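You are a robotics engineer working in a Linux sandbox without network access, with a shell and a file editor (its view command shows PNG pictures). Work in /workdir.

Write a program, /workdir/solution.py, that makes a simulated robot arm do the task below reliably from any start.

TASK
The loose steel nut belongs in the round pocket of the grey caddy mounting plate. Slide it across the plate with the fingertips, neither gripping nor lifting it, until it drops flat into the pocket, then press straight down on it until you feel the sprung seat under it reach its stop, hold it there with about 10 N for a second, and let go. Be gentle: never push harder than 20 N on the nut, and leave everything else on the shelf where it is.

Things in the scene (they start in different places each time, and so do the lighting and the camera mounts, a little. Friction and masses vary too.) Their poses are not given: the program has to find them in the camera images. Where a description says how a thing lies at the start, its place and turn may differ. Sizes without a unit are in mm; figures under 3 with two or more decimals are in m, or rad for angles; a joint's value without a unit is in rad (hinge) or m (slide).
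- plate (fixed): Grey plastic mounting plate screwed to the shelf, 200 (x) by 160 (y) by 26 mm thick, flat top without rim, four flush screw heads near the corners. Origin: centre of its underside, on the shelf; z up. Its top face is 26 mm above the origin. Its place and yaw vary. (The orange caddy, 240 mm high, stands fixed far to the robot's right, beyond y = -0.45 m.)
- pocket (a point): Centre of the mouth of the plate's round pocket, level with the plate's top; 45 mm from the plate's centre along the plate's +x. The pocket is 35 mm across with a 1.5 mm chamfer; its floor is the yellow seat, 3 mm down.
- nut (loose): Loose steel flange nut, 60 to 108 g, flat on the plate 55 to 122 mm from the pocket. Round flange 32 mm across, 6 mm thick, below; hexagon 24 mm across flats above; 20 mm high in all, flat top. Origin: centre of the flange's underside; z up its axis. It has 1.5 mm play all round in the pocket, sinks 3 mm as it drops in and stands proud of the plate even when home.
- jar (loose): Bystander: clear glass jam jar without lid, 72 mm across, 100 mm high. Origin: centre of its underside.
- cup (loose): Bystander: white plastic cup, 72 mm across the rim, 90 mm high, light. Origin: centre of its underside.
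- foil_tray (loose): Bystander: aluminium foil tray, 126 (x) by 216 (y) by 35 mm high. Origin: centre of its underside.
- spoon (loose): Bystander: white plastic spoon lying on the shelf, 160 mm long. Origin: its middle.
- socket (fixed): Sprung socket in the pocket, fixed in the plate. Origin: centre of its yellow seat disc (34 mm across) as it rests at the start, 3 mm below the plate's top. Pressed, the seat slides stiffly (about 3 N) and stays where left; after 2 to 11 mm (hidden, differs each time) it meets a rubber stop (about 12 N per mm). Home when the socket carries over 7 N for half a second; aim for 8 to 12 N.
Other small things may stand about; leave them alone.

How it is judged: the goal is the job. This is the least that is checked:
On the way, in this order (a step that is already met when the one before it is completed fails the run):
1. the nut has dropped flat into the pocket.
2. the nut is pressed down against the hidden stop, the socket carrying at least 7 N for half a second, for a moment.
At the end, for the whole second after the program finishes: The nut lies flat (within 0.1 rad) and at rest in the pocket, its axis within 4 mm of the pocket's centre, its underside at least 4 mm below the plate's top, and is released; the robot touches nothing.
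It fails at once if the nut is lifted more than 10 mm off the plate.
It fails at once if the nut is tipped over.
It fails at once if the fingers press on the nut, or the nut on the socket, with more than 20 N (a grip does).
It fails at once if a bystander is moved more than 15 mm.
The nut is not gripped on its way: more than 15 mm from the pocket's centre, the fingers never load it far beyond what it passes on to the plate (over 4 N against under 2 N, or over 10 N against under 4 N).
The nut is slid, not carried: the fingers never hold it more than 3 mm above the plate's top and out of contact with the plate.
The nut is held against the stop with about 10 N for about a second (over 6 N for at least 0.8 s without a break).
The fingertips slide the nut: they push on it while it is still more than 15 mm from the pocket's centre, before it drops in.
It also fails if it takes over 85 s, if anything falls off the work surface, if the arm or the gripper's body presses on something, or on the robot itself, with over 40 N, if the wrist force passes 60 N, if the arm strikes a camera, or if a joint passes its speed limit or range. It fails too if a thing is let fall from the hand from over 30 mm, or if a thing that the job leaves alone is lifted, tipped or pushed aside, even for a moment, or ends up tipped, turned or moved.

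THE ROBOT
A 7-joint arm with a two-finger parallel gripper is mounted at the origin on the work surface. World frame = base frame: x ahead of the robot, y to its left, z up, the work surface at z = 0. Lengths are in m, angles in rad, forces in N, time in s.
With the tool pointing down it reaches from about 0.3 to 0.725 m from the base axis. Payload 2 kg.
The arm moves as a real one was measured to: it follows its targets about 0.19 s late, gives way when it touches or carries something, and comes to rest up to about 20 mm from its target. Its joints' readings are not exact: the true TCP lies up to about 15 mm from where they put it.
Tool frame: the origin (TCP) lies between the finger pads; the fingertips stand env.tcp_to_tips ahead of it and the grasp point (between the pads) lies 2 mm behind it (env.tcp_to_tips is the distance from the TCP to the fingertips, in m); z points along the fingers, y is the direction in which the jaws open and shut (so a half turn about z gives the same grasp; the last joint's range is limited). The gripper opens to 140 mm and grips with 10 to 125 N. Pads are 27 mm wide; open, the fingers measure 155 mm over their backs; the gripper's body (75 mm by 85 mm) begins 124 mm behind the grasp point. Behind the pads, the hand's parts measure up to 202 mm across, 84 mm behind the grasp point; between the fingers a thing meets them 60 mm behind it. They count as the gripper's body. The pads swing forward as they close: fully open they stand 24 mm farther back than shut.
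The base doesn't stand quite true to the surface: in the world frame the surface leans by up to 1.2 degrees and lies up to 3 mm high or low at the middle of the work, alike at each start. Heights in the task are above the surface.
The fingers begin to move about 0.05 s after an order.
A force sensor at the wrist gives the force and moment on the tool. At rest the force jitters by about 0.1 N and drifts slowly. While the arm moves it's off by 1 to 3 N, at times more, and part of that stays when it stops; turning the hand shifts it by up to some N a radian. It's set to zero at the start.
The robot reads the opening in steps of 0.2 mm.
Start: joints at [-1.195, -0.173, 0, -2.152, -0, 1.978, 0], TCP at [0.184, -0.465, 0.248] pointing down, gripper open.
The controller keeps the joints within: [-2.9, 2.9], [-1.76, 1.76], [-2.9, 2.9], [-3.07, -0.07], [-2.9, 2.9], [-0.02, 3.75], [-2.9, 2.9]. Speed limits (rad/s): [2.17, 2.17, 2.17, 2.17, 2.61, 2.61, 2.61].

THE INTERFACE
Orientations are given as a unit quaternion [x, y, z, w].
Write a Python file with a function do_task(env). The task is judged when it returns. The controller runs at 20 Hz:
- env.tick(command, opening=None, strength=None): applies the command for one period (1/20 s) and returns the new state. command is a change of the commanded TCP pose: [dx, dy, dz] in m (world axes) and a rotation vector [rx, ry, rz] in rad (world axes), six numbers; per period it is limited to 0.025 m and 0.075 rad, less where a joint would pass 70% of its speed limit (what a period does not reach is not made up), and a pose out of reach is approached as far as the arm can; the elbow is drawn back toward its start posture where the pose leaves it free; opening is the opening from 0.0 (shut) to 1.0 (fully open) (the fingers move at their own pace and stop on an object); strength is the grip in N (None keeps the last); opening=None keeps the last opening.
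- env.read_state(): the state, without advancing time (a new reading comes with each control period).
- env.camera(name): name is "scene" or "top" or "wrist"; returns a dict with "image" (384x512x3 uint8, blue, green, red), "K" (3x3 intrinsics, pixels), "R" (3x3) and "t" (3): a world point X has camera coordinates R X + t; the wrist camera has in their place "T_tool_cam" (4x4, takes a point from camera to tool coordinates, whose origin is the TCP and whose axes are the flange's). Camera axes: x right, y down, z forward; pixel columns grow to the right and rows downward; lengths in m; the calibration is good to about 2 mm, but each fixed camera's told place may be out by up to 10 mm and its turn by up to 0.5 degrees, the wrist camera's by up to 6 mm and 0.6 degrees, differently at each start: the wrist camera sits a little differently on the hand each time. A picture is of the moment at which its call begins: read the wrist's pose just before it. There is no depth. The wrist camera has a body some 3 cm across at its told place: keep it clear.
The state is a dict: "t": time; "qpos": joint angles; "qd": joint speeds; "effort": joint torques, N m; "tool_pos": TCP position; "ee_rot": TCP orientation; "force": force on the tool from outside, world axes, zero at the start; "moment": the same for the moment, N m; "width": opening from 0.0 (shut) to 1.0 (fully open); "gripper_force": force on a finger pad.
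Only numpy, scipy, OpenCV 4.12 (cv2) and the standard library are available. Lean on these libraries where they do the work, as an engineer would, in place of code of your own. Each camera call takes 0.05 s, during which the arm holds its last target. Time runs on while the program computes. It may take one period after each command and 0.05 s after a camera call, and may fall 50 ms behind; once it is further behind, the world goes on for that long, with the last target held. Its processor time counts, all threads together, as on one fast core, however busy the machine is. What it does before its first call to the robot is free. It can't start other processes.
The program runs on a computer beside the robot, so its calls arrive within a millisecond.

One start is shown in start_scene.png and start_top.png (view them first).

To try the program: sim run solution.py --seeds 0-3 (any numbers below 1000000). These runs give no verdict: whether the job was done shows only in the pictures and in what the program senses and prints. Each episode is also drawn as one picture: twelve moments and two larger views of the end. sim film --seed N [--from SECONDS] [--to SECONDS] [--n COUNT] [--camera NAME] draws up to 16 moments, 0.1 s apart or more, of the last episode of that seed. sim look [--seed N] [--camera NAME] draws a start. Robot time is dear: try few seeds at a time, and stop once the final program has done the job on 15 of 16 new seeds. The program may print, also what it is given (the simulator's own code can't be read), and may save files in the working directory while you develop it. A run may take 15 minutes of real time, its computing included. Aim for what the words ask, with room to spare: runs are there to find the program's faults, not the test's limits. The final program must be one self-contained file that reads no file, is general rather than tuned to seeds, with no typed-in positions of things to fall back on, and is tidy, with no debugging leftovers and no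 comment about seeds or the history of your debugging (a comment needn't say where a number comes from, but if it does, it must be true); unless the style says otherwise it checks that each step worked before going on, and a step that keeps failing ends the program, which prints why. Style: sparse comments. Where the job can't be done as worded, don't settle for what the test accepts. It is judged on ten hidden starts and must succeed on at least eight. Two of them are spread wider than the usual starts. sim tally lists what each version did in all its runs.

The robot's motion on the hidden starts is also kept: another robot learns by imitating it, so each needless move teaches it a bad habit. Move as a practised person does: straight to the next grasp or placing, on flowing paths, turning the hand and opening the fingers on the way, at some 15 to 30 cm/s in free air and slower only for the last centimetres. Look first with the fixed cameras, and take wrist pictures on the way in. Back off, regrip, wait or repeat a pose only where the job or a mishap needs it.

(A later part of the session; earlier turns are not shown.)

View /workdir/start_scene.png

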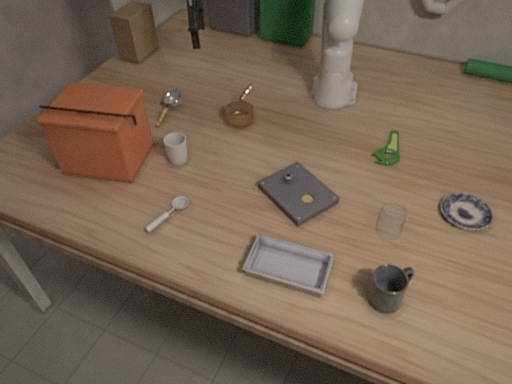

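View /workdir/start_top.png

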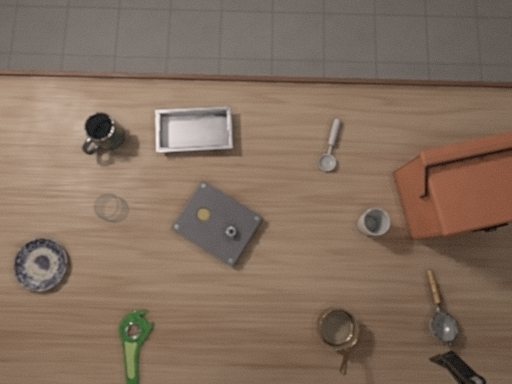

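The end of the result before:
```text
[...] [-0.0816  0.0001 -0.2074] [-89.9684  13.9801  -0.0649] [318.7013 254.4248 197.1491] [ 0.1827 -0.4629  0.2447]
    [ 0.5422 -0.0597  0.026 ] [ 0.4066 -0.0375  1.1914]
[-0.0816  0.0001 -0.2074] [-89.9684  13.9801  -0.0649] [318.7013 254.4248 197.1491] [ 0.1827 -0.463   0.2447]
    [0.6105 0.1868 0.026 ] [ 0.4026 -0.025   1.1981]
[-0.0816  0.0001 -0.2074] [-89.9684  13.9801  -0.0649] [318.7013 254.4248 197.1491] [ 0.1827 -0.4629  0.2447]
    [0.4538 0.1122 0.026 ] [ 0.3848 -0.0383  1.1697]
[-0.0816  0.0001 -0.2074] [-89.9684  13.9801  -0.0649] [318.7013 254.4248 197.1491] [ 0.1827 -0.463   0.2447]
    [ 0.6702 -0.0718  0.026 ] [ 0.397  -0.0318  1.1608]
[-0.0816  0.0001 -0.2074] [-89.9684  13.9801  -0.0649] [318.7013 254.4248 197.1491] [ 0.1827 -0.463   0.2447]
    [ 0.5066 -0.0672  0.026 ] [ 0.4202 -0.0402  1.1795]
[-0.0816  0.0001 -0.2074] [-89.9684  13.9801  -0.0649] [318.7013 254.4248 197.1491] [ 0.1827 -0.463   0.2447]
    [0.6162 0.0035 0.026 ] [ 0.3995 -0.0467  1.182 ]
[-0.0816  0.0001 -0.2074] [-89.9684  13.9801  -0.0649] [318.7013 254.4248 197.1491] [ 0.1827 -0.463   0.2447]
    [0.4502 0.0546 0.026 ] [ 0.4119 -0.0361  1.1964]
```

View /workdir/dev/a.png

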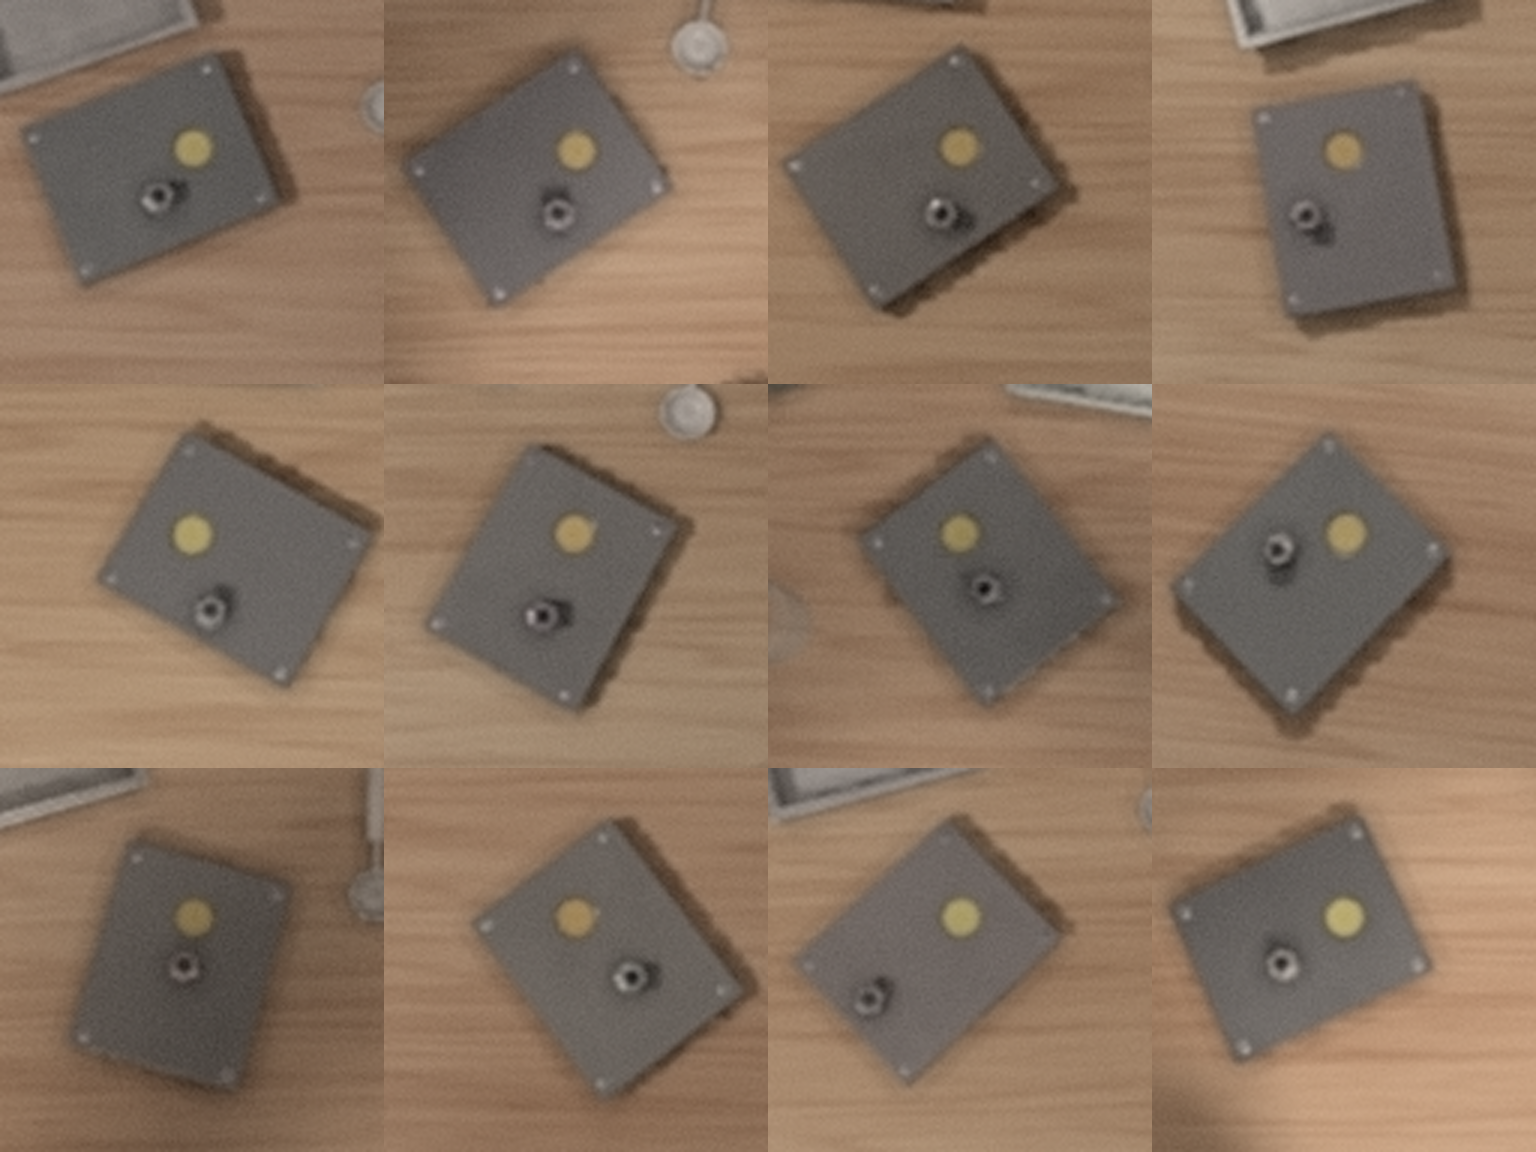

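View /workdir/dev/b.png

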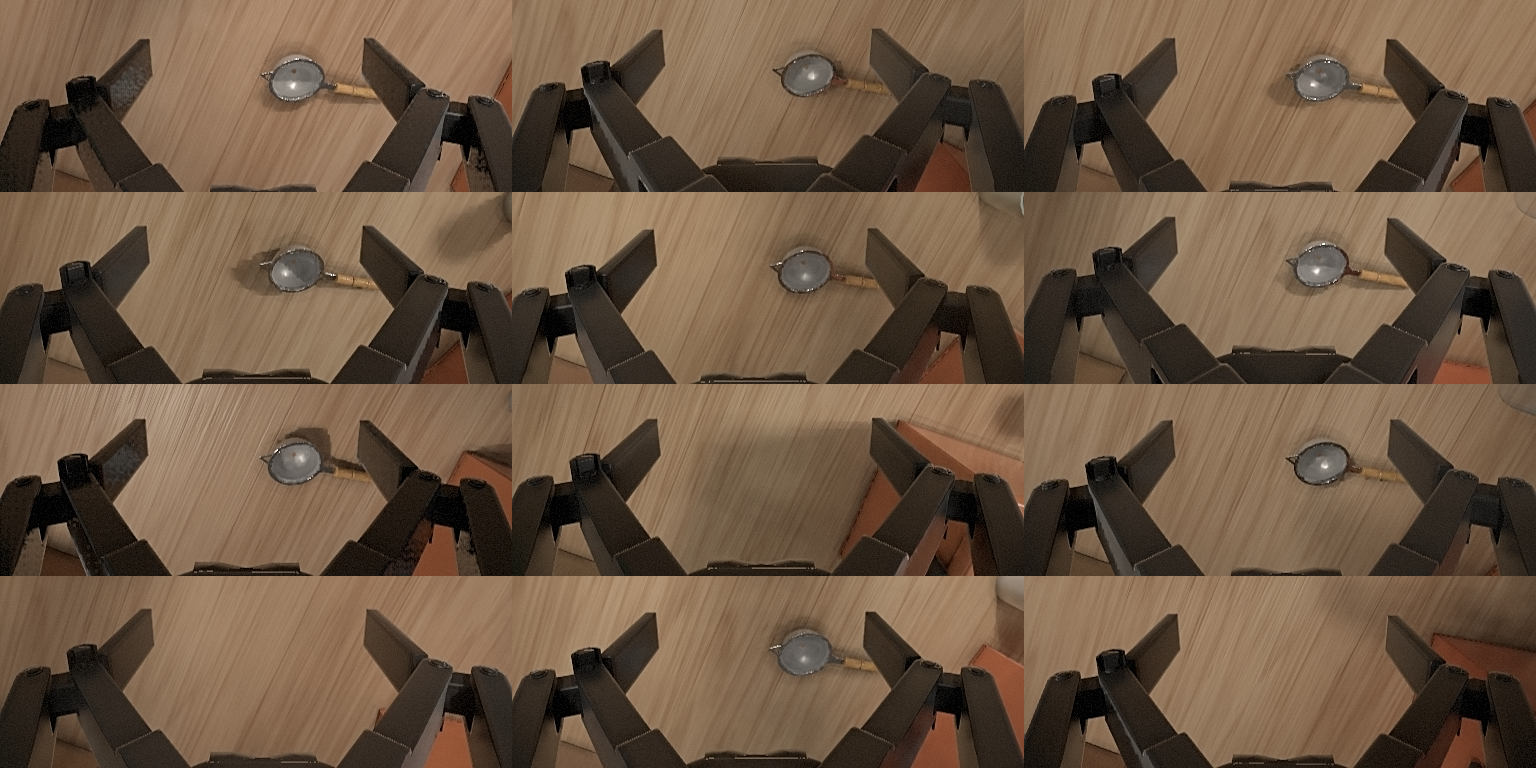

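```bash
cd /workdir; cat > dev/top.py <<'E'
import cv2, numpy as np
from scipy.ndimage import map_coordinates
PLATE_TOP=0.026; NUT_H=0.02
def unit(a): return np.array([np.cos(a),np.sin(a)])
def plan_view(cam, centre, half, step, z):
    n=int(round(2*half/step))+1
    G=np.array([[step,0,centre[0]-half],[0,step,centre[1]-half],[0,0,z],[0,0,1]])
    H=cam['K']@np.c_[cam['R'],cam['t']]@G
    return cv2.warpPerspective(cam['image'],H,(n,n),flags=cv2.INTER_LINEAR|cv2.WARP_INVERSE_MAP,borderMode=cv2.BORDER_REPLICATE).astype(np.float32)
def warmth(im):
    return (im[...,2]+im[...,1]-2*im[...,0])/(im.sum(2)+15)
def ring(im,r,n=12):
    p=int(np.ceil(r))+1
    return np.array([cv2.getRectSubPix(im,im.shape[::-1],tuple((np.array(im.shape[::-1])-1)/2+r*unit(a))) for a in np.arange(n)*2*np.pi/n])
def survey(cam):
    step,half,c=0.003,0.39,np.array([0.55,0.])
    im=plan_view(cam,c,half,step,PLATE_TOP)
    w=cv2.GaussianBlur(warmth(im),(0,0),1)
    sc=ring(w,0.009/step,6).min(0)-ring(w,0.028/step).max(0)
    peaks=np.argwhere((sc==cv2.dilate(sc,np.ones((9,9))))&(sc>0.02))
    peaks=sorted(peaks,key=lambda p:-sc[tuple(p)])[:6]
    u=np.linspace(-.8,.8,9); o=np.ones(9)
    def border(m): return np.r_[np.c_[u*.1,o*(.08+m)],np.c_[u*.1,-o*(.08+m)],np.c_[o*(.1+m),u*.08],np.c_[-o*(.1+m),u*.08]]@[1,1j]-0.045
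    yaws=np.radians(np.arange(0,360,1.));best=[]
    for v,uu in peaks:
        def s(m):
            z=uu+1j*v+np.exp(1j*yaws)[:,None]*border(m)/step
            return map_coordinates(w,[z.imag,z.real],order=1,mode='nearest')
        f=(s(.008)-s(-.008)).mean(1)
        best.append((f.max()+sc[v,uu],f.max(),sc[v,uu],yaws[f.argmax()],c-half+step*np.array([uu,v])))
    best.sort(key=lambda b:-b[0])
    _,_,_,yaw,pocket=best[0]
    step,half=0.0015,0.15
    g=cv2.GaussianBlur(np.log(plan_view(cam,pocket,half,step,PLATE_TOP+NUT_H).mean(2)+5),(0,0),1)
    r=ring(g,0.0105/step)
    sc=np.sort(r,0)[:8].mean(0)-g
    yy,xx=np.indices(g.shape)*step-half
    z=(xx+1j*yy)*np.exp(-1j*yaw)+0.045
    sc[(abs(z.real)>.092)|(abs(z.imag)>.072)|(abs(z-.045)<.035)]=-1
    v,u=np.unravel_index(sc.argmax(),sc.shape)
    s1=sc.max(); cv2.circle(sc,(int(u),int(v)),5,-1,-1)
    return pocket,yaw,pocket+[xx[v,u],yy[v,u]],([np.round(b[1:3],2) for b in best[:2]],s1,sc.max())
if __name__=='__main__':
    import pickle,time
    np.set_printoptions(precision=3,suppress=True,linewidth=150)
    for k in range(12):
        d=pickle.load(open(f'/workdir/dev/snap_{k}.pkl','rb'));t=time.time()
        p,y,n,q=survey(d['top']);print(k,p,round(np.degrees(y)),n,round(np.linalg.norm(p-n),3),round(np.degrees(np.arctan2(*(p-n)[::-1])-np.arctan2(p[1],p[0]))),q,round(time.time()-t,2))
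E
python3 dev/top.py
```

```text
0 [0.655 0.027] 293 [0.606 0.055] 0.057 -32 ([array([0.13, 0.18], dtype=float32), array([0.02, 0.03], dtype=float32)], np.float32(0.6981449), np.float32(0.3559203)) 0.01
1 [ 0.568 -0.099] 302 [ 0.508 -0.081] 0.063 -7 ([array([0.13, 0.17], dtype=float32), array([0.01, 0.03], dtype=float32)], np.float32(0.52835846), np.float32(0.29460812)) 0.01
2 [0.577 0.018] 304 [0.512 0.035] 0.067 -16 ([array([0.14, 0.16], dtype=float32)], np.float32(0.8154626), np.float32(0.30733204)) 0.01
3 [0.616 0.015] 12 [0.553 0.045] 0.07 -27 ([array([0.14, 0.18], dtype=float32)], np.float32(0.6103053), np.float32(0.3030796)) 0.01
4 [0.556 0.111] 63 [0.487 0.091] 0.072 4 ([array([0.13, 0.18], dtype=float32)], np.float32(0.5168271), np.float32(0.27553988)) 0.01
5 [ 0.544 -0.057] 331 [ 0.468 -0.027] 0.082 -15 ([array([0.13, 0.18], dtype=float32), array([0.  , 0.03], dtype=float32)], np.float32(0.7879188), np.float32(0.34456825)) 0.01
6 [0.613 0.189] 40 [0.557 0.159] 0.063 11 ([array([0.13, 0.18], dtype=float32), array([0.01, 0.02], dtype=float32)], np.float32(0.9714117), np.float32(0.14467192)) 0.01
7 [0.457 0.111] 323 [0.433 0.168] 0.062 -81 ([array([0.15, 0.17], dtype=float32)], np.float32(0.61128044), np.float32(0.33385277)) 0.01
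8 [ 0.673 -0.072] 344 [ 0.622 -0.061] 0.052 -6 ([array([0.11, 0.15], dtype=float32), array([0.01, 0.03], dtype=float32)], np.float32(0.5518563), np.float32(0.17085552)) 0.01
9 [ 0.508 -0.066] 38 [ 0.456 -0.115] 0.072 51 ([array([0.13, 0.18], dtype=float32), array([0.01, 0.03], dtype=float32)], np.float32(0.86143684), np.float32(0.33201742)) 0.01
10 [0.619 0.003] 312 [0.541 0.089] 0.116 -48 ([array([0.13, 0.16], dtype=float32)], np.float32(0.44050312), np.float32(0.38358212)) 0.01
11 [0.451 0.057] 295 [0.411 0.111] 0.068 -60 ([array([0.13, 0.16], dtype=float32), array([0.01, 0.04], dtype=float32)], np.float32(0.72444963), np.float32(0.19297266)) 0.01
```

```bash
cd /workdir; (sed '/^if __name__/,$d' dev/top.py; cat <<'E'
import pickle
from scipy.spatial.transform import Rotation as Ro
def down(psi): return Ro.from_euler('z',psi)*Ro.from_euler('x',np.pi)
def do_task(env):
    log=[];pics=[]
    pocket,yaw,nut,_=survey(env.camera('top'))
    s=env.read_state()
    th=np.arctan2(*(pocket-nut)[::-1]);d=unit(th)
    st=dict(p=np.array([0.184,-0.465,0.248]),psi=-1.195)
    def pic(tag):
        s=env.read_state();pics.append((tag,s,env.camera('wrist')))
    def go(p,psi,T,op=None,every=0,lin=False):
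        p0,a0=st['p'].copy(),st['psi'];n=int(T*20)
        for i in range(1,n+1):
            u=i/n;u=u if lin else u*u*(3-2*u)
            q=p0+(p-p0)*u;a=a0+(psi-a0)*u
            s=env.tick(np.r_[q-st['p'],0,0,a-st['psi']],op)
            st['p'],st['psi']=q,a;log.append((q,a,s))
            if every and i%every==0: pic('mv')
    def wait(T,op=None): go(st['p'],st['psi'],T,op)
    b=nut-0.04*d
    go(np.r_[b,0.16],th,3,0.13,15);wait(.6);pic('hover')
    go(np.r_[b,0.09],th,1);wait(.6);pic('low')
    go(np.r_[pocket-0.025*d,0.09],th,3,None,20,True);wait(.6);pic('end')
    wait(.6,0.0);pic('shut')
    wait(.6,0.16);pic('wider')
    go(st['p']+[0,0,.01],th,1.5,lin=True);go(st['p']-[0,0,.01],th,1.5,lin=True)
    psi=np.arctan2(b[1],b[0])+2.75*(1 if th<np.arctan2(b[1],b[0]) else -1)
    go(np.r_[b,0.09],psi,3.5,0.13);wait(.6);pic('turned')
    pickle.dump((log,pics,pocket,yaw,nut),open('/workdir/dev/e1.pkl','wb'))
E
) > dev/e1.py; sim run dev/e1.py --seeds 2; cat > dev/v1.py <<'E'
import pickle,cv2,numpy as np
from scipy.spatial.transform import Rotation as Ro
np.set_printoptions(precision=1,suppress=True,linewidth=170)
log,pics,*_=pickle.load(open('dev/e1.pkl','rb'))
ims=[p[2]['image'].copy() for p in pics]
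for i,p in zip(ims,pics): cv2.putText(i,p[0],(5,20),0,.6,(0,255,0))
while len(ims)%3: ims.append(ims[0]*0)
cv2.imwrite('dev/a.png',np.vstack([np.hstack(ims[i:i+3]) for i in range(3,len(ims),3)]))
for q,a,s in log[::3]:
    e=(Ro.from_quat(s['ee_rot'])*(Ro.from_euler('z',a)*Ro.from_euler('x',np.pi)).inv()).as_rotvec()
    print('%.2f'%s['t'],q*1e3,(s['tool_pos']-q)*1e3,np.degrees(e),s['force'],'%.3f'%s['width'],np.degrees(s['qpos'][[0,2,6]]))
E
python3 dev/v1.py; ls pics; python3 -c "import matplotlib"
```

View /workdir/dev/a.png

```text
seed 2: ran (19.1 s)
  peaks (forces smoothed over 0.04 s; joint_speed as a share of its limit): {'wrist_N': 1.46, 'joint_speed': 0.5}
seed 2 drawn, picture: /workdir/pics/film_13_2.png
1 run
0.10 [ 184.2 -464.6  247.9] [-1.6  1.6 -3.2] [ 0.4  0.2 -0. ] [ 0.  -0.1 -0.2] 1.000 [-68.5   0.   -0. ]
0.25 [ 187.7 -458.5  246.9] [-5.1 -4.4 -2.3] [ 0.4  0.2 -0.7] [ 0.1 -0.5 -0. ] 0.751 [-68.5   0.   -0. ]
0.40 [ 194.9 -445.8  244.7] [-10.9 -14.8  -1.9] [ 0.6  0.3 -1.8] [-0.8 -0.5 -0.2] 0.483 [-68.4   0.2   0. ]
0.55 [ 205.5 -427.3  241.5] [-15.1 -24.7  -2.8] [ 1.   0.6 -2.7] [-0.1 -0.2  0.4] 0.216 [-67.9   0.8   0. ]
0.70 [ 218.9 -403.6  237.4] [-18.2 -32.   -2.5] [ 1.4  1.1 -3.3] [ 1.  -0.2  0.4] 0.130 [-66.9   1.7   0. ]
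0.90 [ 234.8 -375.6  232.6] [-16.2 -28.9  -1.6] [ 1.5  1.6 -2.7] [ 1.2 -0.8  0.2] 0.130 [-64.8   3.4   0. ]
1.05 [ 252.8 -344.1  227.1] [-21.6 -37.7   1.2] [ 1.4  1.7 -3.6] [-0.1 -1.   0.5] 0.130 [-63.3   4.5   0. ]
1.20 [ 272.3 -309.8  221.2] [-25.4 -44.4   2.6] [ 1.4  1.7 -4.3] [-1.5 -0.8 -0.2] 0.130 [-61.2   5.9   0. ]
1.35 [ 293.  -273.4  214.9] [-25.8 -46.6   3. ] [ 1.5  1.7 -4.2] [-1.4 -0.6 -1.7] 0.130 [-58.4   7.8   0. ]
1.50 [ 314.4 -235.7  208.4] [-26.1 -47.    3.6] [ 1.4  1.8 -4.1] [ 1.1 -0.9 -1.2] 0.130 [-55.    9.9   0.4]
1.70 [ 336.1 -197.6  201.8] [-20.2 -34.2   2. ] [ 1.   1.8 -2.8] [ 1.4  0.7 -1.2] 0.130 [-49.9  12.8   1.6]
1.85 [ 357.7 -159.7  195.3] [-26.7 -41.9   3.5] [ 0.7  1.8 -3.6] [ 0.   0.1 -0.6] 0.130 [-46.7  14.5   2.6]
2.00 [ 378.7 -122.8  188.9] [-30.  -46.5   4.6] [ 0.5  1.6 -4. ] [-1.6  1.  -0.6] 0.130 [-43.2  16.4   3.6]
2.15 [398.6 -87.7 182.8] [-31.  -45.    6.4] [-0.   1.4 -3.8] [-0.2  0.1 -0.4] 0.130 [-39.2  18.6   5.2]
2.30 [417.1 -55.1 177.2] [-32.2 -42.    6.1] [-0.6  1.  -3.5] [1.5 0.6 0.1] 0.130 [-35.3  20.8   6.9]
2.50 [433.8 -25.8 172.1] [-28.6 -29.    2. ] [-0.9  0.8 -2.1] [ 0.5  1.2 -0.3] 0.130 [-30.9  23.    9.1]
2.65 [448.1  -0.7 167.8] [-30.3 -30.7   2.1] [-0.6  0.7 -2.5] [-0.2  0.8 -0.7] 0.130 [-28.7  24.   10.1]
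2.80 [459.7  19.7 164.3] [-28.5 -27.9   2.2] [-0.   0.5 -2.4] [-0.7  0.3 -1.7] 0.130 [-26.6  24.7  11. ]
2.95 [468.   34.4 161.7] [-24.9 -20.9   1.3] [ 0.2  0.5 -1.8] [0.1 0.4 0.2] 0.130 [-24.3  25.2  12.2]
3.10 [472.8  42.8 160.3] [-20.3 -12.7  -0.5] [ 0.3  0.6 -0.9] [ 0.5  1.3 -0.5] 0.130 [-22.2  25.3  13.4]
3.30 [473.7  44.4 160. ] [-13.7  -1.3  -3.5] [0.3 0.9 0.2] [0.5 0.4 0.2] 0.130 [-20.5  25.1  14.4]
3.45 [473.7  44.4 160. ] [-11.7   0.7  -4.4] [0.4 1.  0.4] [ 0.   0.8 -0.1] 0.130 [-19.6  24.4  14.6]
3.60 [473.7  44.4 160. ] [-11.   -0.4  -4.4] [0.4 1.  0.4] [0.2 0.2 0.6] 0.130 [-18.6  23.2  14.7]
3.75 [473.7  44.4 160. ] [-10.9  -0.8  -4.1] [0.5 1.  0.4] [-0.1  0.4  0.5] 0.130 [-17.4  22.1  14.8]
3.95 [473.7  44.4 159.5] [-10.9  -0.5  -3.4] [0.5 1.  0.5] [0.1 0.6 0.6] 0.130 [-15.9  20.6  15.1]
4.10 [473.7  44.4 152.7] [-10.9  -0.3   3.1] [0.5 1.  0.5] [0.2 0.2 0.4] 0.130 [-15.1  19.8  15.3]
4.25 [473.7  44.4 140.3] [-9.4 -0.1 12.9] [0.5 0.9 0.5] [0.2 0.7 0.6] 0.130 [-14.2  19.   15.5]
4.40 [473.7  44.4 125. ] [-7.1  0.2 19.4] [0.5 0.9 0.5] [-0.1  0.6  0.4] 0.130 [-13.3  18.2  15.9]
4.55 [473.7  44.4 109.7] [-6.6  0.1 19.8] [0.6 0.9 0.4] [ 0.1  0.9 -0.1] 0.130 [-12.4  17.4  16.3]
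4.70 [473.7  44.4  97.3] [-6.9  0.1 15.8] [0.6 1.1 0.4] [ 0.3 -0.1  0.7] 0.130 [-11.6  16.6  16.8]
4.85 [473.7  44.4  90.5] [-7.2  0.1  8.5] [0.6 1.2 0.4] [ 0.2  1.  -0.8] 0.130 [-10.8  15.9  17.2]
5.00 [473.7  44.4  90. ] [-7.3  0.3  0. ] [0.7 1.3 0.4] [-0.4  0.6 -1.9] 0.130 [-10.   15.1  17.4]
5.15 [473.7  44.4  90. ] [-7.   0.5 -2.6] [0.7 1.4 0.4] [-0.   0.2 -0.3] 0.130 [-9.2 14.3 17.5]
5.30 [473.7  44.4  90. ] [-6.7  0.6 -2.6] [0.7 1.3 0.4] [-0.1  0.5 -0. ] 0.130 [-8.5 13.6 17.6]
5.45 [473.7  44.4  90. ] [-6.6  0.7 -2.5] [0.7 1.3 0.4] [-0.   0.4  0.2] 0.130 [-7.8 13.  17.6]
5.65 [476.4  43.7  90. ] [-9.2  1.4 -2.4] [0.7 1.3 0.4] [-0.2  0.7  0.1] 0.130 [-7.  12.2 17.6]
5.80 [480.3  42.7  90. ] [-12.7   1.7  -2.3] [0.6 1.2 0.4] [-0.   0.5  0.4] 0.130 [-6.6 11.7 17.7]
5.95 [484.3  41.7  90. ] [-15.6   1.1  -2.2] [0.6 1.1 0.4] [-0.4  0.7 -0.2] 0.130 [-6.1 11.  17.7]
6.10 [488.2  40.7  90. ] [-16.9   0.8  -2.1] [0.5 1.  0.4] [-0.2  0.8 -0.2] 0.130 [-5.7 10.4 17.7]
6.25 [492.2  39.7  90. ] [-16.8   0.9  -2. ] [0.5 0.9 0.3] [ 0.2 -0.1  0.1] 0.130 [-5.3  9.8 17.7]
6.40 [496.1  38.7  90. ] [-16.4   1.1  -2.2] [0.6 0.8 0.3] [-0.4  0.3 -0.1] 0.130 [-4.9  9.3 17.7]
6.55 [500.1  37.7  90. ] [-15.9   1.2  -2.4] [0.6 0.7 0.2] [ 0.4  0.4 -0.1] 0.130 [-4.5  8.8 17.7]
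6.75 [504.   36.7  90. ] [-14.5   1.3  -2.8] [0.6 0.6 0.2] [ 0.8  0.8 -0.1] 0.130 [-4.1  8.2 17.7]
6.90 [508.   35.7  90. ] [-14.8   1.6  -2.9] [0.6 0.5 0.1] [-0.2  0.5  0.2] 0.130 [-3.8  7.8 17.7]
7.05 [511.9  34.6  90. ] [-14.4   1.8  -2.9] [0.6 0.4 0.1] [-0.1  0.7  0.1] 0.130 [-3.5  7.4 17.7]
7.20 [515.9  33.6  90. ] [-14.    1.9  -3. ] [ 0.6  0.3 -0. ] [-0.3  0.5  0.2] 0.130 [-3.2  7.  17.7]
7.35 [519.8  32.6  90. ] [-13.5   2.   -3.2] [ 0.7  0.2 -0.1] [-0.6  1.1 -0.2] 0.130 [-3.   6.6 17.7]
7.50 [523.8  31.6  90. ] [-12.9   2.2  -3.4] [ 0.7  0.  -0.2] [ 0.   0.6 -0.1] 0.130 [-2.7  6.2 17.7]
7.70 [527.8  30.6  90. ] [-10.8   2.   -3.6] [ 0.7 -0.1 -0.3] [ 0.2  0.6 -0.4] 0.130 [-2.4  5.7 17.7]
7.85 [531.7  29.6  90. ] [-11.1   2.4  -3.9] [ 0.7 -0.2 -0.3] [-0.6  0.1 -0.1] 0.130 [-2.3  5.5 17.7]
8.00 [535.7  28.6  90. ] [-11.2   2.7  -4. ] [ 0.7 -0.3 -0.4] [0.1 0.4 0.4] 0.130 [-2.1  5.2 17.7]
8.15 [539.6  27.6  90. ] [-11.3   2.8  -3.9] [ 0.7 -0.3 -0.5] [0.1 0.1 0.3] 0.130 [-1.9  4.9 17.7]
8.30 [543.6  26.6  90. ] [-11.3   2.8  -3.9] [ 0.7 -0.3 -0.6] [-0.1  1.   0. ] 0.130 [-1.8  4.6 17.7]
8.45 [547.5  25.5  90. ] [-11.3   2.9  -3.9] [ 0.7 -0.3 -0.7] [ 0.9 -0.  -0.3] 0.130 [-1.6  4.4 17.7]
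8.60 [551.5  24.5  90. ] [-11.3   3.   -3.9] [ 0.7 -0.3 -0.8] [ 0.4  0.3 -0.4] 0.130 [-1.5  4.1 17.7]
8.80 [552.8  24.2  90. ] [-7.5  2.2 -4.1] [ 0.7 -0.3 -0.9] [0.6 0.  0.3] 0.130 [-1.3  3.9 17.7]
8.95 [552.8  24.2  90. ] [-5.7  1.8 -4.5] [ 0.7 -0.3 -1. ] [ 0.2  0.6 -0.4] 0.130 [-1.2  3.7 17.7]
9.10 [552.8  24.2  90. ] [-5.3  1.9 -4.8] [ 0.6 -0.2 -1. ] [ 0.2  0.7 -0. ] 0.130 [-1.1  3.6 17.7]
9.25 [552.8  24.2  90. ] [-5.3  1.9 -4.8] [ 0.6 -0.2 -1. ] [ 0.2  0.5 -0.1] 0.130 [-0.9  3.4 17.7]
9.45 [552.8  24.2  90. ] [-5.3  1.9 -4.7] [ 0.6 -0.2 -0.9] [-0.1  0.5 -0.1] 0.059 [-0.8  3.3 17.7]
9.60 [552.8  24.2  90. ] [-5.3  1.8 -4.7] [ 0.6 -0.2 -0.9] [-0.1  0.3 -0. ] 0.000 [-0.7  3.2 17.7]
9.75 [552.8  24.2  90. ] [-5.2  1.7 -4.7] [ 0.6 -0.2 -0.9] [-0.   0.4  0.4] 0.000 [-0.6  3.1 17.7]
9.90 [552.8  24.2  90. ] [-5.3  1.6 -4.8] [ 0.5 -0.2 -0.9] [-0.1  0.5  0.1] 0.000 [-0.5  2.9 17.7]
10.10 [552.8  24.2  90. ] [-5.2  1.6 -4.7] [ 0.5 -0.2 -0.9] [-0.2  0.5 -0.2] 0.071 [-0.3  2.8 17.7]
10.25 [552.8  24.2  90. ] [-5.2  1.5 -4.8] [ 0.5 -0.2 -0.9] [-0.1  0.2 -0.1] 0.160 [-0.2  2.7 17.7]
10.40 [552.8  24.2  90. ] [-5.2  1.4 -4.8] [ 0.5 -0.2 -0.9] [-0.2  0.4 -0.1] 0.160 [-0.2  2.6 17.7]
10.55 [552.8  24.2  90. ] [-5.3  1.4 -4.8] [ 0.5 -0.2 -0.9] [-0.   0.5 -0.2] 0.160 [-0.1  2.6 17.7]
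10.75 [552.8  24.2  90.7] [-5.2  1.4 -5.4] [ 0.5 -0.2 -0.9] [ 0.1  0.5 -0.3] 0.160 [ 0.   2.5 17.7]
10.90 [552.8  24.2  91.7] [-5.2  1.3 -6.2] [ 0.5 -0.2 -0.9] [0.1 0.3 0.1] 0.160 [ 0.1  2.4 17.7]
11.05 [552.8  24.2  92.7] [-4.9  1.3 -6.7] [ 0.5 -0.2 -0.9] [0.1 0.3 0.1] 0.160 [ 0.2  2.3 17.7]
11.20 [552.8  24.2  93.7] [-4.6  1.3 -7.1] [ 0.4 -0.2 -0.9] [0.1 0.6 0.4] 0.160 [ 0.2  2.2 17.7]
11.35 [552.8  24.2  94.7] [-4.3  1.2 -7.5] [ 0.4 -0.2 -0.9] [-0.1  0.3  0.2] 0.160 [ 0.3  2.2 17.7]
11.50 [552.8  24.2  95.7] [-4.   1.2 -7.9] [ 0.4 -0.2 -0.9] [-0.2  0.1  0.1] 0.160 [ 0.4  2.1 17.7]
11.65 [552.8  24.2  96.7] [-3.7  1.2 -8.4] [ 0.4 -0.1 -0.9] [-0.1  0.3 -0. ] 0.160 [ 0.4  2.1 17.7]
11.80 [552.8  24.2  97.7] [-3.4  1.2 -8.8] [ 0.4 -0.1 -0.9] [0.1 0.6 0.3] 0.160 [ 0.5  2.  17.7]
11.95 [552.8  24.2  98.7] [-3.2  1.1 -9.2] [ 0.4 -0.1 -0.9] [0.3 0.4 0.6] 0.160 [ 0.5  1.9 17.6]
12.10 [552.8  24.2  99.7] [-2.9  1.1 -9.6] [ 0.4 -0.1 -0.9] [ 0.3  0.4 -0.1] 0.160 [ 0.6  1.9 17.6]
12.25 [552.8  24.2  99.3] [-2.6  1.1 -8.7] [ 0.4 -0.1 -0.9] [ 0.4  0.5 -0.1] 0.160 [ 0.6  1.9 17.6]
12.40 [552.8  24.2  98.3] [-2.4  1.1 -7.5] [ 0.4 -0.1 -0.9] [ 0.3  0.4 -0. ] 0.160 [ 0.7  1.8 17.6]
12.55 [552.8  24.2  97.3] [-2.4  1.  -6.5] [ 0.4 -0.1 -0.9] [ 0.3  0.2 -0.2] 0.160 [ 0.7  1.8 17.6]
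12.70 [552.8  24.2  96.3] [-2.4  1.  -5.5] [ 0.4 -0.1 -0.9] [0.3 0.1 0.1] 0.160 [ 0.8  1.7 17.6]
12.85 [552.8  24.2  95.3] [-2.4  0.9 -4.5] [ 0.4 -0.1 -0.9] [0.1 0.3 0.1] 0.160 [ 0.8  1.7 17.6]
13.00 [552.8  24.2  94.3] [-2.4  0.9 -3.5] [ 0.3 -0.1 -0.9] [ 0.3  0.2 -0. ] 0.160 [ 0.8  1.6 17.6]
13.15 [552.8  24.2  93.3] [-2.5  0.9 -2.5] [ 0.3 -0.1 -0.9] [0.3 0.3 0.1] 0.160 [ 0.9  1.6 17.6]
13.30 [552.8  24.2  92.3] [-2.7  0.9 -2. ] [ 0.3 -0.  -0.9] [-0.1  0.7  0.3] 0.160 [ 0.9  1.6 17.6]
13.45 [552.8  24.2  91.3] [-3.1  0.9 -1.9] [ 0.3  0.1 -0.9] [-0.4  0.2  0.1] 0.160 [ 0.9  1.5 17.6]
13.60 [552.8  24.2  90.3] [-3.5  0.8 -1.9] [ 0.3  0.2 -0.9] [-0.2  0.2 -0. ] 0.160 [ 1.   1.5 17.6]
13.75 [552.6  24.2  90. ] [-3.7  0.8 -2.5] [ 0.3  0.3 -1.3] [ 0.3  0.5 -0.3] 0.131 [ 1.   1.5 17.6]
13.90 [551.6  24.5  90. ] [-3.   0.6 -3.1] [ 0.3  0.3 -3. ] [0.5 0.6 0.1] 0.130 [ 1.   1.5 17.2]
14.05 [549.9  24.9  90. ] [-1.3  0.2 -3.1] [ 0.3  0.3 -5.1] [0.3 0.7 0.2] 0.130 [ 1.   1.5 15.4]
14.20 [547.5  25.5  90. ] [ 0.9 -0.5 -3.2] [ 0.3  0.4 -7.2] [-0.2  0.3  0.4] 0.130 [ 1.   1.5 12.1]
14.35 [544.6  26.3  90. ] [ 2.7 -1.3 -4.1] [ 0.3  0.5 -9. ] [-0.1  0.1 -0.3] 0.130 [1.  1.5 7.3]
14.50 [541.1  27.2  90. ] [ 4.  -1.9 -5.8] [  0.2   0.7 -10.7] [-0.1  0.2 -0.1] 0.130 [1.  1.5 1.2]
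14.65 [537.1  28.2  90. ] [ 5.2 -1.3 -7.7] [  0.2   1.  -12.1] [-0.4  1.5  0.7] 0.130 [ 1.   1.7 -6.1]
14.80 [532.8  29.3  90. ] [ 5.9 -0.1 -8.8] [  0.2   1.2 -13.3] [-0.8  0.7  0.1] 0.130 [  1.    1.9 -14.4]
14.95 [528.2  30.5  90. ] [ 6.1  0.8 -8.8] [  0.2   1.4 -14.2] [-1.4 -0.   0.3] 0.130 [  1.    2.2 -23.6]
15.10 [523.3  31.7  90. ] [ 5.9  1.3 -8.2] [  0.1   1.5 -14.9] [-2.1  2.2  0.5] 0.130 [  0.9   2.5 -33.5]
15.25 [518.3  33.   90. ] [ 5.8  1.2 -7.9] [  0.1   1.6 -15.4] [-2.1  1.8 -0.5] 0.130 [  0.6   2.9 -44. ]
15.40 [513.3  34.3  90. ] [ 5.8  1.  -7.8] [  0.1   1.6 -15.7] [-0.8  0.7  0.7] 0.130 [  0.5   3.2 -55. ]
15.55 [508.2  35.6  90. ] [ 5.8  0.8 -7.8] [  0.1   1.6 -15.8] [-1.   1.1  0.4] 0.130 [  0.4   3.5 -66.1]
15.70 [503.2  36.9  90. ] [ 5.7  0.7 -7.8] [  0.1   1.6 -15.7] [-0.8  1.2  1.3] 0.130 [  0.4   3.7 -77.2]
15.85 [498.4  38.1  90. ] [ 5.4  0.4 -7.7] [  0.    1.6 -15.3] [-1.2  1.4  0.9] 0.130 [  0.4   3.8 -88.3]
16.00 [493.7  39.3  90. ] [ 5.1 -0.2 -7.6] [ -0.    1.6 -14.7] [-1.4 -0.5 -0. ] 0.130 [  0.4   4.  -99.1]
16.15 [489.4  40.4  90. ] [ 4.6 -1.1 -7.5] [ -0.1   1.6 -13.9] [-1.9 -0.1 -0.6] 0.130 [   0.4    4.1 -109.5]
16.30 [485.5  41.4  90. ] [ 4.1 -2.1 -7.5] [ -0.1   1.6 -12.9] [-0.6  1.2  0.8] 0.130 [   0.4    4.1 -119.3]
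16.45 [482.   42.3  90. ] [ 3.4 -3.1 -7.4] [ -0.1   1.6 -11.7] [-1.5 -0.  -0.5] 0.130 [   0.4    4.2 -128.3]
16.60 [479.   43.1  90. ] [ 2.7 -3.3 -7.3] [ -0.1   1.6 -10.3] [-1.5 -0.6  0.3] 0.130 [   0.5    4.2 -136.3]
16.75 [476.6  43.7  90. ] [ 1.7 -2.6 -7.2] [-0.2  1.6 -8.6] [-2.1 -0.6  0.7] 0.130 [   0.7    4.2 -143.2]
16.90 [474.9  44.1  90. ] [ 0.6 -1.8 -7.1] [-0.2  1.6 -6.6] [-1.8 -0.7  2.1] 0.130 [   0.9    4.2 -148.7]
17.05 [473.9  44.4  90. ] [-0.5 -1.1 -7. ] [-0.2  1.6 -4.5] [-1.2  0.1  0.4] 0.130 [   1.     4.2 -152.9]
17.20 [473.7  44.4  90. ] [-1.7 -0.6 -6.9] [-0.2  1.6 -2.3] [-1.7 -0.1 -0.3] 0.130 [   1.2    4.1 -155.5]
17.35 [473.7  44.4  90. ] [-2.3 -0.5 -6.8] [-0.1  1.6 -1.2] [-1.4  0.4  0.2] 0.130 [   1.3    4.  -156.5]
17.50 [473.7  44.4  90. ] [-2.4 -0.6 -6.8] [-0.1  1.6 -0.9] [-1.  -0.2 -0.4] 0.130 [   1.5    3.8 -156.8]
17.65 [473.7  44.4  90. ] [-2.4 -0.6 -6.8] [-0.1  1.6 -0.9] [-1.  -0.3 -0.2] 0.130 [   1.6    3.7 -156.9]
film_13_2.png
Traceback (most recent call last):
  File "<string>", line 1, in <module>
    import matplotlib
ModuleNotFoundError: No module named 'matplotlib'
```

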